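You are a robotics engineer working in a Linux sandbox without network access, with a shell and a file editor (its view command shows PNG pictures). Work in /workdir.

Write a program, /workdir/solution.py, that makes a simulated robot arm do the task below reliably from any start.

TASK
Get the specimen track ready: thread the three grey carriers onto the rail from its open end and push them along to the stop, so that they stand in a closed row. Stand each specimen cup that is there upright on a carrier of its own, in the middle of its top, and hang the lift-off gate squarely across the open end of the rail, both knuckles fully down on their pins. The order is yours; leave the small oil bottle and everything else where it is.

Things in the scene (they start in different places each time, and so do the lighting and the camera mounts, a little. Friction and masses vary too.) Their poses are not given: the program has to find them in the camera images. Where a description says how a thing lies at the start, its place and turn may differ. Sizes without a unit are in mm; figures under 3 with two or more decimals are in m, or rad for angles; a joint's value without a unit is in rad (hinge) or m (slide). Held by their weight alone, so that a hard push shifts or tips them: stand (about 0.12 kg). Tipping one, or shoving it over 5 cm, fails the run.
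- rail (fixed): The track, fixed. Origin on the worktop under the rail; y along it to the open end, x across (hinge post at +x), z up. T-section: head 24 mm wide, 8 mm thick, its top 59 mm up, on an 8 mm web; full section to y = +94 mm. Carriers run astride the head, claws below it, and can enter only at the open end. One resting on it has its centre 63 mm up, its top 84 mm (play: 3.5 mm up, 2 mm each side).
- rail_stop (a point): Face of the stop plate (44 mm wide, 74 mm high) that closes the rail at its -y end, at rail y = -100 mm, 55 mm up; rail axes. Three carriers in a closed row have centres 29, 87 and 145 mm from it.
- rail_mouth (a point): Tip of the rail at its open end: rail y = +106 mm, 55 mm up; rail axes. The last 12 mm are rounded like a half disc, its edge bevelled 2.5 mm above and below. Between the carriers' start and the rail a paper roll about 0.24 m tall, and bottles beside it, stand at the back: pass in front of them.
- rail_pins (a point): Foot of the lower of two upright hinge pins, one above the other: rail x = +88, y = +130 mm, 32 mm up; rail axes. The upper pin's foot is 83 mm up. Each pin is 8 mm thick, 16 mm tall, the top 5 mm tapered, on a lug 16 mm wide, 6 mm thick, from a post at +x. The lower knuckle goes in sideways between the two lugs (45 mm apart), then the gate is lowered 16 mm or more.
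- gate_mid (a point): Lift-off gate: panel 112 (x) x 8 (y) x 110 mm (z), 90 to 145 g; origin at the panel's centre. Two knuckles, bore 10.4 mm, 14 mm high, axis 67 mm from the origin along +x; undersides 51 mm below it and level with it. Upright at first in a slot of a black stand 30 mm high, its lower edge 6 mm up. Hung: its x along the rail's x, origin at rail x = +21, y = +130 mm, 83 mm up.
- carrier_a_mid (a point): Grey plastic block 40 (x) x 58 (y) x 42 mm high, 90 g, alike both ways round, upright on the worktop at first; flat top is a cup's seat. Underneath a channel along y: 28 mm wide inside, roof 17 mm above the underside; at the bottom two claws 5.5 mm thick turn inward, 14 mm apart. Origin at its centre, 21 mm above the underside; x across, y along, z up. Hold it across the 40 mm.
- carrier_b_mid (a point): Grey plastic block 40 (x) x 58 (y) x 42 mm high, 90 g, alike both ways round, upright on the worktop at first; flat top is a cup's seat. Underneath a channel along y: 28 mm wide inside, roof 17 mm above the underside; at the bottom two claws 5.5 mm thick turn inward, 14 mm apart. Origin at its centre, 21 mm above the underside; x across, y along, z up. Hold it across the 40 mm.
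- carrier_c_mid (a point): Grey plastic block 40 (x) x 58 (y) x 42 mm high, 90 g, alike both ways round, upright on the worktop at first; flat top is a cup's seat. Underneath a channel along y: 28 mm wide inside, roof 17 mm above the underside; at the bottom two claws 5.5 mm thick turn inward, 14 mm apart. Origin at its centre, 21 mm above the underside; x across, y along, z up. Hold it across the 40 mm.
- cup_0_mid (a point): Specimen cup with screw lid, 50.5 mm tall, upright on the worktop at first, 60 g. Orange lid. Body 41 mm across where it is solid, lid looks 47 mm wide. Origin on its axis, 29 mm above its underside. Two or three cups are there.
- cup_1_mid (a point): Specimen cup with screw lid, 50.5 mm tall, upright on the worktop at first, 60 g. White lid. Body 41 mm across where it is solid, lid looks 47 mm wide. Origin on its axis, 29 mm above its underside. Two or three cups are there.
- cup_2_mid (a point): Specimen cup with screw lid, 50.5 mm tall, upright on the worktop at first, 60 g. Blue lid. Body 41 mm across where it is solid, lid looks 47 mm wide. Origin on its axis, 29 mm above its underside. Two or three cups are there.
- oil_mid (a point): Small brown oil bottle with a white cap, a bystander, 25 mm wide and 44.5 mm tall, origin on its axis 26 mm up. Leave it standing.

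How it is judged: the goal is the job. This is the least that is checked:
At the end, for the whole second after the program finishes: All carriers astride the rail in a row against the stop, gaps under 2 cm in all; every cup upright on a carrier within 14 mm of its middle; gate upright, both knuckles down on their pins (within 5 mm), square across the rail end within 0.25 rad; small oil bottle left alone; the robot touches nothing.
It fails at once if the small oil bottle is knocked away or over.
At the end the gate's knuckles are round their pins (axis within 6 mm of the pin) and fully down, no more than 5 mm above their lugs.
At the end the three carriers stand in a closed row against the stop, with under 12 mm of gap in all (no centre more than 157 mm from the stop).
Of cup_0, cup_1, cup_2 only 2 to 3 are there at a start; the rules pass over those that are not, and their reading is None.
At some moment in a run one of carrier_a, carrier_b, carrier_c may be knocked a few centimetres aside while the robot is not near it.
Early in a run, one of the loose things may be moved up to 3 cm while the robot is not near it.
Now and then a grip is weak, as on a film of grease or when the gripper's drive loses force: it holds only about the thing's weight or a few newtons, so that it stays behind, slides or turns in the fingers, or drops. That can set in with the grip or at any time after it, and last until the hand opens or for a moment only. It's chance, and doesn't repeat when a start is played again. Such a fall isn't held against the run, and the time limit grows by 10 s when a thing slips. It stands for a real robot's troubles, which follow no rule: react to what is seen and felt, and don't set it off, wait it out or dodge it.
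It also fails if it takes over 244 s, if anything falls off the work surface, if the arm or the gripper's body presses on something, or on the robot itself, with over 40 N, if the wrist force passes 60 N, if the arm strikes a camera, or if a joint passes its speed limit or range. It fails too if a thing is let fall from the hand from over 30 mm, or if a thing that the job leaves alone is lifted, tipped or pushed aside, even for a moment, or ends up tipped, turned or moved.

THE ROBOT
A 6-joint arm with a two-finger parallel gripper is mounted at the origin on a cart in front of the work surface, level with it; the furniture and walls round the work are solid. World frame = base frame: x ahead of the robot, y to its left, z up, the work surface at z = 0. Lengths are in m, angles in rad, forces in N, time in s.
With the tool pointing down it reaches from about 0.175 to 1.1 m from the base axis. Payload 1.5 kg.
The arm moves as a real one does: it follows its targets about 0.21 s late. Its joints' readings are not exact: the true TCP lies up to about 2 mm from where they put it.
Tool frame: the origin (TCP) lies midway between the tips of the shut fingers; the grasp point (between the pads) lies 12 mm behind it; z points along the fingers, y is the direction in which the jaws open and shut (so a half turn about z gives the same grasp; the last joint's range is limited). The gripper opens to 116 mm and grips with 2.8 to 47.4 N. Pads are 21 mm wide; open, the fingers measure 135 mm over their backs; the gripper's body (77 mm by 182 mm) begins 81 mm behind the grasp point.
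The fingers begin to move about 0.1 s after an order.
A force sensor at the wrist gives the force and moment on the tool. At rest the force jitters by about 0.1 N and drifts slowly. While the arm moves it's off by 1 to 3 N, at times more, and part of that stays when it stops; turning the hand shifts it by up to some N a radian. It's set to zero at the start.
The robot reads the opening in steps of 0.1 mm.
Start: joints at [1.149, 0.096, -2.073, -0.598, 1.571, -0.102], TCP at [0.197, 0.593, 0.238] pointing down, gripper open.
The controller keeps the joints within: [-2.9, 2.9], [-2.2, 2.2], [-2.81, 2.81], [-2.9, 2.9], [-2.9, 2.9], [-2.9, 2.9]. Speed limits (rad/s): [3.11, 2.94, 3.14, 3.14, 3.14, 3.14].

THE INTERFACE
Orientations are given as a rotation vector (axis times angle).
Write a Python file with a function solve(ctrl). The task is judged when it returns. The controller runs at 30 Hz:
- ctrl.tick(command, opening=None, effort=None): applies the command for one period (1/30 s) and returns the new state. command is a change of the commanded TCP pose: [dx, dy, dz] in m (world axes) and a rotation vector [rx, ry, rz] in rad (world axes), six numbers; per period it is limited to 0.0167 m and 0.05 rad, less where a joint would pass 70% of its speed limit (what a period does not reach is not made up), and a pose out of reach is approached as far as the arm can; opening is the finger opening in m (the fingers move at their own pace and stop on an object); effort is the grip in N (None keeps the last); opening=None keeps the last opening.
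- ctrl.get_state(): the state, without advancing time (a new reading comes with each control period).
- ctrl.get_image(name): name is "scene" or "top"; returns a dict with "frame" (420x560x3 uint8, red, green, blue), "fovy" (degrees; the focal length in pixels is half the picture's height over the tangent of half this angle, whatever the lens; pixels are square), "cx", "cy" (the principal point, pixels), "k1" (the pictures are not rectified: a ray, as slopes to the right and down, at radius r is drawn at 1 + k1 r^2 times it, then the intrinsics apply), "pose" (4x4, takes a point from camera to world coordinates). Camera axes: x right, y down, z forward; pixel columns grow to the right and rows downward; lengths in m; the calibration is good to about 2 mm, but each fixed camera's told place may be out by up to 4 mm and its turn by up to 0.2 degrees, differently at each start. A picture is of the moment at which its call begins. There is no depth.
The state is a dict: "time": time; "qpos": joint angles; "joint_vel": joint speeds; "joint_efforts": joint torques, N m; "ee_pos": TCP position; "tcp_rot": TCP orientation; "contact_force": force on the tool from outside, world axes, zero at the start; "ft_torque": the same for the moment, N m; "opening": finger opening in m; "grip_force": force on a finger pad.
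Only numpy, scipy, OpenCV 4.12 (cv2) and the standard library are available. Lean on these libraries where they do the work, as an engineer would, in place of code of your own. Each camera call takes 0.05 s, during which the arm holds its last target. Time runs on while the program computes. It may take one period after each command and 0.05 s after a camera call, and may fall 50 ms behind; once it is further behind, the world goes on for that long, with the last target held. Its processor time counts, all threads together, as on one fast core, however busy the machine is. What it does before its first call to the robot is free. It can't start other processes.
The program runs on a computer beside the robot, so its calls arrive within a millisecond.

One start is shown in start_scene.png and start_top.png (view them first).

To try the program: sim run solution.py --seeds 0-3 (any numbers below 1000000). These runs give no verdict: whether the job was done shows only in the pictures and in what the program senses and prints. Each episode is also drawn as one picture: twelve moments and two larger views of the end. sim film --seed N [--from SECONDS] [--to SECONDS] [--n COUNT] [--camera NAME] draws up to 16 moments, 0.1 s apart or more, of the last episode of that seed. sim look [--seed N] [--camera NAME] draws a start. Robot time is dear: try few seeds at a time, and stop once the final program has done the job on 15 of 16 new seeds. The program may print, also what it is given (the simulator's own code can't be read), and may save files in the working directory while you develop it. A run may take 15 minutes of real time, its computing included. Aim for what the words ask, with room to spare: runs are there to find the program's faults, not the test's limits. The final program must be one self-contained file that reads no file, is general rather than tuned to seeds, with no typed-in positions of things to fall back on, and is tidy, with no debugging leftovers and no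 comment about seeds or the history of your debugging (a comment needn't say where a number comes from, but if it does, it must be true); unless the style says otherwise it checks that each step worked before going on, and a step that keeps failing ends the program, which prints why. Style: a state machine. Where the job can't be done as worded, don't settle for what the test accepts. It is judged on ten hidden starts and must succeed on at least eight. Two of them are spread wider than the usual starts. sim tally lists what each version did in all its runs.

View /workdir/start_scene.png

View /workdir/start_top.png

```bash
cd /workdir; ls -la; sim --help; sim run --help; sim look --help; sim film --help; nproc; python3 -c "import cv2,scipy,numpy;print(cv2.__version__,scipy.__version__,numpy.__version__)"; python3 -c "import matplotlib"
```

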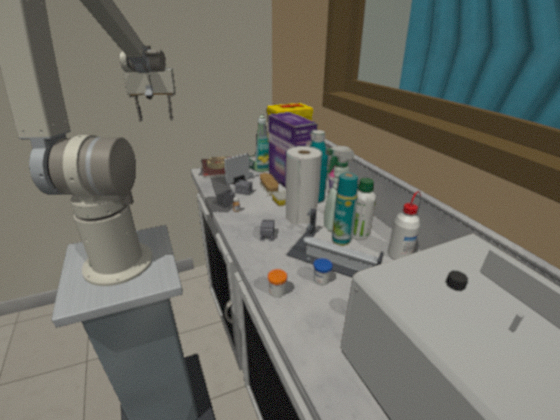

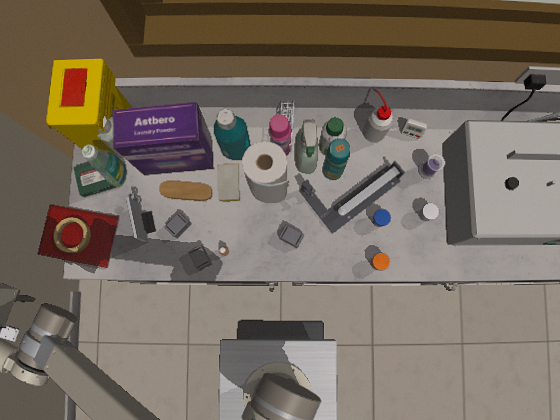

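```text
total 720
drwxr-xr-x  3 agent agent   4096 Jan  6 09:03 .
drwxr-xr-x 23 root  root    4096 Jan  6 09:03 ..
drwxr-xr-x  2 agent agent   4096 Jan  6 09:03 pics
-rw-r--r--  1 agent agent 373840 Jan  1  1970 start_scene.png
-rw-r--r--  1 agent agent 347770 Jan  1  1970 start_top.png
usage: sim [-h] {run,look,film,tally} ...

positional arguments:
  {run,look,film,tally}

options:
  -h, --help            show this help message and exit
usage: sim run [-h] [--seeds SEEDS] [--film] program

positional arguments:
  program

options:
  -h, --help     show this help message and exit
  --seeds SEEDS
  --film
usage: sim look [-h] [--seed SEED] [--camera CAMERA]

options:
  -h, --help       show this help message and exit
  --seed SEED
  --camera CAMERA
usage: sim film [-h] [--seed SEED] [--from START] [--to STOP] [--n N]
                [--camera CAMERA]

options:
  -h, --help       show this help message and exit
  --seed SEED
  --from START
  --to STOP
  --n N
  --camera CAMERA
4
4.12.0 1.16.1 2.3.5
Traceback (most recent call last):
  File "<string>", line 1, in <module>
    import matplotlib
ModuleNotFoundError: No module named 'matplotlib'
```

```bash
cd /workdir; mkdir -p d; cat > grab.py <<'E'
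import numpy as np, pickle, os, time
def solve(ctrl):
    s=ctrl.get_state(); print(s)
    out={}
    for n in ('top','scene'):
        out[n]=[ctrl.get_image(n) for i in range(4)]
        print({k:v for k,v in out[n][0].items() if k!='frame'})
    k=len(os.listdir('/workdir/d'))
    pickle.dump(out,open('/workdir/d/g%d.pk'%k,'wb'))
E
time sim run grab.py --seeds 0-1; ls d pics; sim look --seed 2; ls pics
```

```bash
cd /workdir; python3 -c "
import cv2
a=cv2.imread('start_top.png');cv2.imwrite('/tmp/a.png',cv2.resize(a[120:300,100:460],None,fx=4.5,fy=4.5,interpolation=cv2.INTER_CUBIC))
a=cv2.imread('start_scene.png');cv2.imwrite('/tmp/b.png',cv2.resize(a[130:330,180:420],None,fx=5,fy=5,interpolation=cv2.INTER_CUBIC))"
```

View /tmp/a.png

View /tmp/b.png

```text
seed 0: ran (1.7 s)
  peaks (forces smoothed over 0.04 s; joint_speed as a share of its limit): {'wrist_N': 0.02, 'joint_speed': 0.0}
  printed:
    {'time': 0.0, 'qpos': array([ 1.14849587,  0.09601286, -2.07382671, -0.5974742 ,  1.57080123,
           -0.10251087]), 'joint_vel': array([ 0.00054857, -0.00032777, -0.00104129, -0.00064395, -0.00085048,
           -0.00020023]), 'joint_efforts': array([ 1.07181068e-02, -2.04933712e+01,  1.63912193e+01, -2.38368311e+00,
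           -5.87063289e-03,  6.85106871e-03]), 'ee_pos': array([0.19631853, 0.59286803, 0.2376873 ]), 'tcp_rot': array([ 2.54615773e+00,  1.83896271e+00, -2.13850885e-03]), 'contact_force': array([0., 0., 0.]), 'ft_torque': array([-4.75420733e-05, -6.68932160e-04,  4.04644020e-04]), 'grip_force': 0.0, 'opening': 0.11607}
    {'fovy': 46.541258711865666, 'cx': 288.7053915389546, 'cy': 210.7163990551691, 'k1': -0.10930785876274482, 'pose': array([[ 0.00402396, -0.98523231,  0.17117563,  0.28998715],
           [-0.99998898, -0.00437824, -0.00169224,  0.00342159],
           [ 0.00241669, -0.17116694, -0.98523908,  1.36166984],
           [ 0.        ,  0.        ,  0.        ,  1.        ]])}
    {'fovy': 66.77590716936024, 'cx': 278.2230050136933, 'cy': 208.9932743914578, 'k1': -0.07342785215166861, 'pose': array([[ 0.8982369 , -0.23586299,  0.37086268,  0.1169009 ],
           [-0.43868231, -0.42931567,  0.78945924, -0.82123982],
           [-0.02698706, -0.87181231, -0.4890961 ,  0.55822127],
           [ 0.        ,  0.        ,  0.        ,  1.        ]])}
seed 1: ran (1.7 s)
  peaks (forces smoothed over 0.04 s; joint_speed as a share of its limit): {'wrist_N': 0.02, 'joint_speed': 0.0}
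  printed:
    {'time': 0.0, 'qpos': array([ 1.14850102,  0.09601758, -2.07383389, -0.59747933,  1.57080269,
           -0.10249726]), 'joint_vel': array([-0.00011467,  0.00013977, -0.00089983, -0.0002847 ,  0.00099511,
            0.00063663]), 'joint_efforts': array([ 1.44277361e-02, -2.05158033e+01,  1.63996860e+01, -2.38114265e+00,
            1.30328120e-02,  1.59386457e-02]), 'ee_pos': array([0.19631403, 0.5928667 , 0.2376811 ]), 'tcp_rot': array([ 2.54616378e+00,  1.83895067e+00, -2.14885148e-03]), 'contact_force': array([0., 0., 0.]), 'ft_torque': array([0.0077533 , 0.00516857, 0.00292153]), 'grip_force': 0.0, 'opening': 0.11607}
    {'fovy': 46.541258711865666, 'cx': 288.7053915389546, 'cy': 210.7163990551691, 'k1': -0.10930785876274482, 'pose': array([[-0.01918967, -0.98898822,  0.14674488,  0.29223693],
           [-0.99980245,  0.01822147, -0.00793933, -0.00802397],
           [ 0.00517799, -0.14686825, -0.98914251,  1.35877408],
           [ 0.        ,  0.        ,  0.        ,  1.        ]])}
    {'fovy': 66.77590716936024, 'cx': 278.2230050136933, 'cy': 208.9932743914578, 'k1': -0.07342785215166861, 'pose': array([[ 0.89668475, -0.21855595,  0.38495422,  0.13220677],
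           [-0.44266501, -0.43871084,  0.78203611, -0.80343918],
           [-0.00203505, -0.87164562, -0.4901324 ,  0.56280583],
           [ 0.        ,  0.        ,  0.        ,  1.        ]])}
2 run
d:
g0.pk
g1.pk

pics:
picture: /workdir/pics/look_1.png
look_1.png

real	0m6.864s
user	0m0.026s
sys	0m0.004s
```

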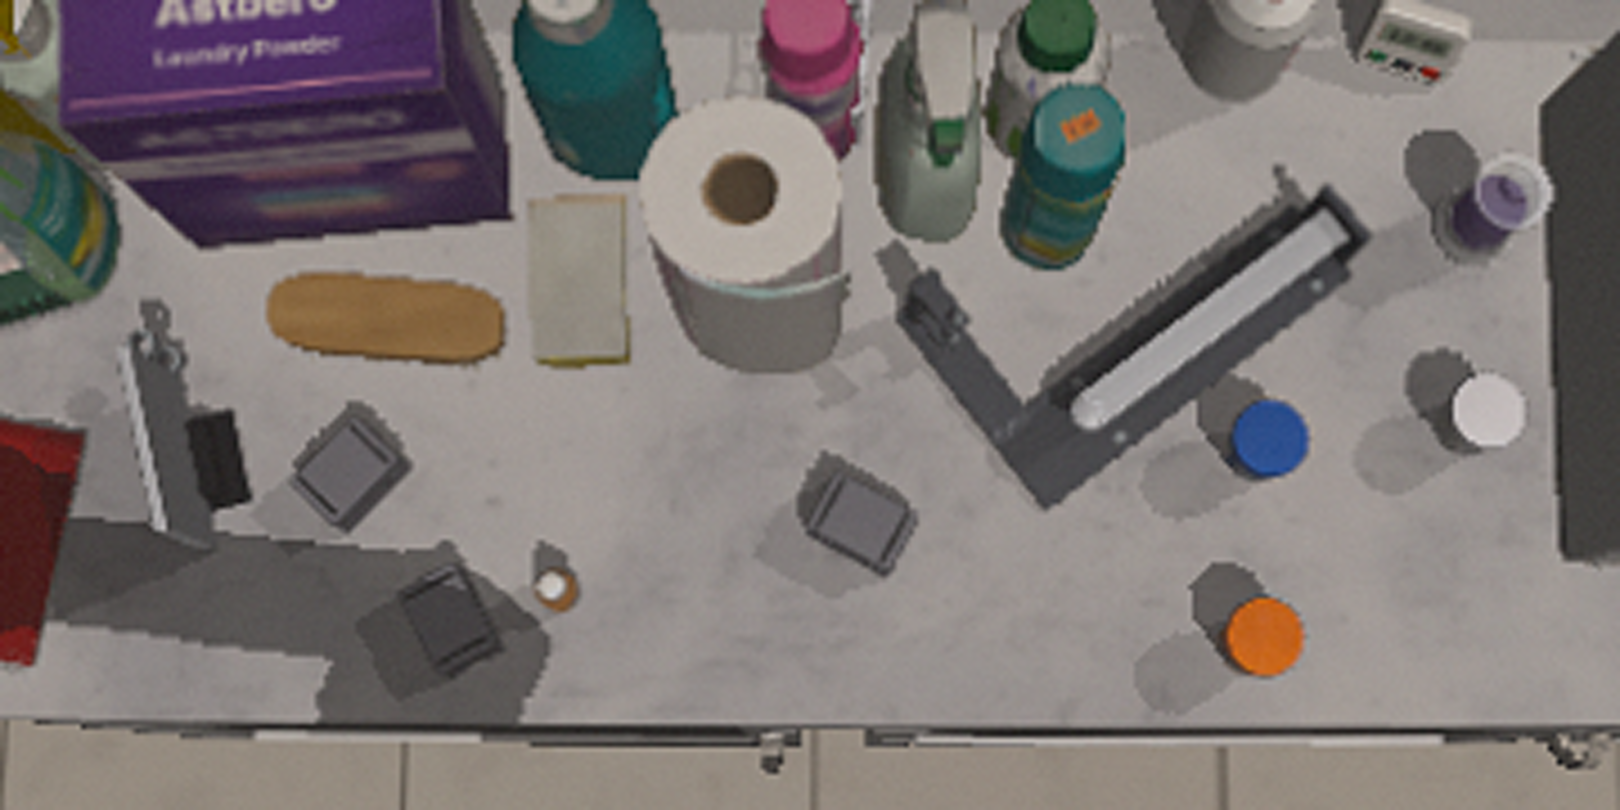

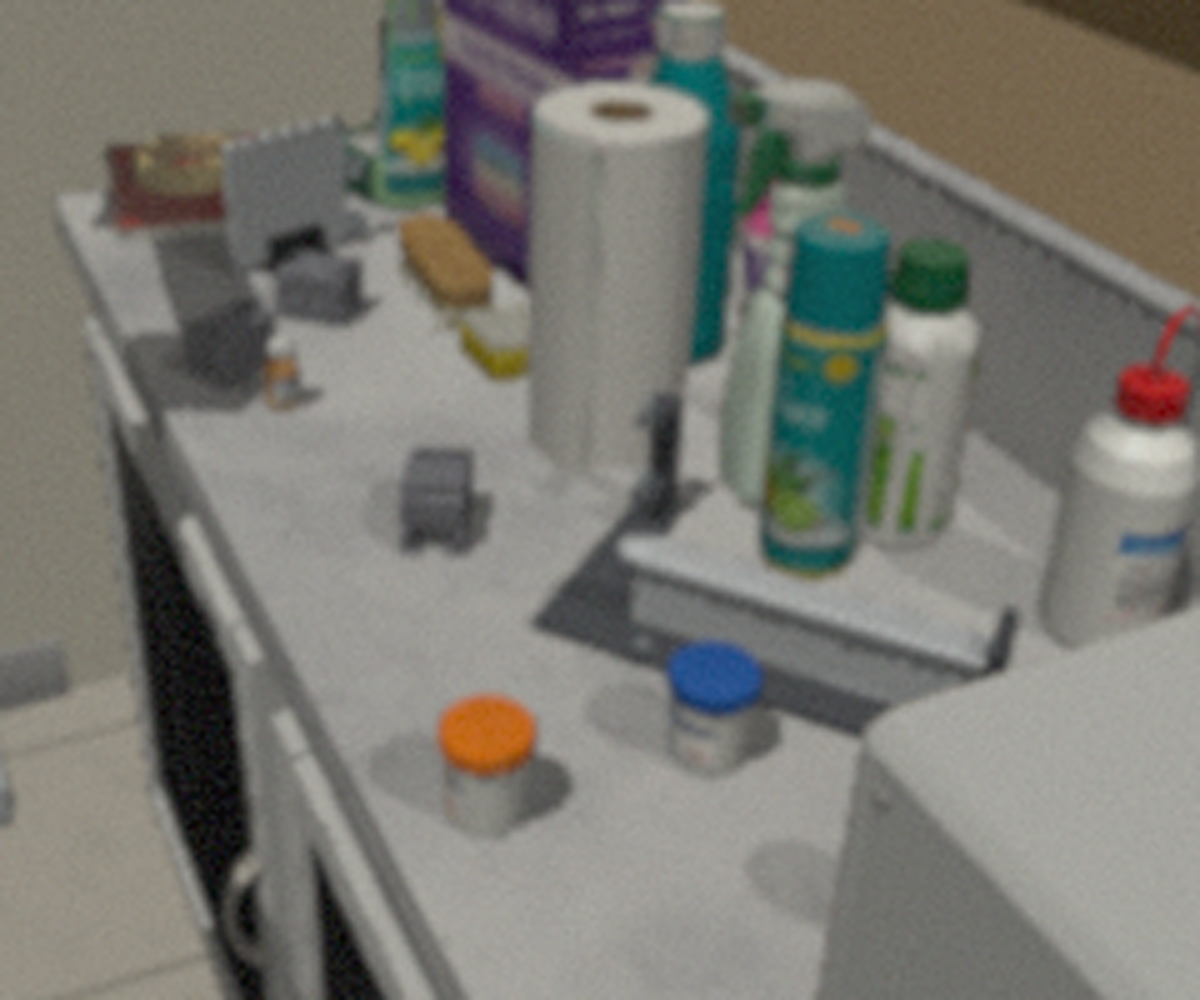

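```bash
cd /workdir; sed -i '/print(/d; s/^    s=ctrl.get_state().*//' grab.py; cat grab.py; sim run grab.py --seeds 2-13 | tail -3; ls d; python3 -c "
import cv2,pickle,numpy as np
ims=[]
for k in range(14):
    o=pickle.load(open('d/g%d.pk'%k,'rb'))
    a=np.mean([i['frame'] for i in o['top']],0).astype('u1')[...,::-1]
    a=cv2.resize(a[90:300,50:490],None,fx=2,fy=2,interpolation=cv2.INTER_CUBIC); cv2.putText(a,str(k),(5,30),0,1,(0,0,255),2);ims.append(a)
cv2.imwrite('/tmp/a.png',np.vstack([np.hstack(ims[i:i+2]) for i in range(0,8,2)]))
cv2.imwrite('/tmp/b.png',np.vstack([np.hstack(ims[i:i+2]) for i in range(8,14,2)]))
"
```

View /tmp/a.png

View /tmp/b.png

```text
import numpy as np, pickle, os, time
def solve(ctrl):
    out={}
    for n in ('top','scene'):
        out[n]=[ctrl.get_image(n) for i in range(4)]
    k=len(os.listdir('/workdir/d'))
    pickle.dump(out,open('/workdir/d/g%d.pk'%k,'wb'))
seed 13: ran (1.7 s)
  peaks (forces smoothed over 0.04 s; joint_speed as a share of its limit): {'wrist_N': 0.02, 'joint_speed': 0.0}
12 run
g0.pk
g1.pk
g10.pk
g11.pk
g12.pk
g13.pk
g2.pk
g3.pk
g4.pk
g5.pk
g6.pk
g7.pk
g8.pk
g9.pk
```

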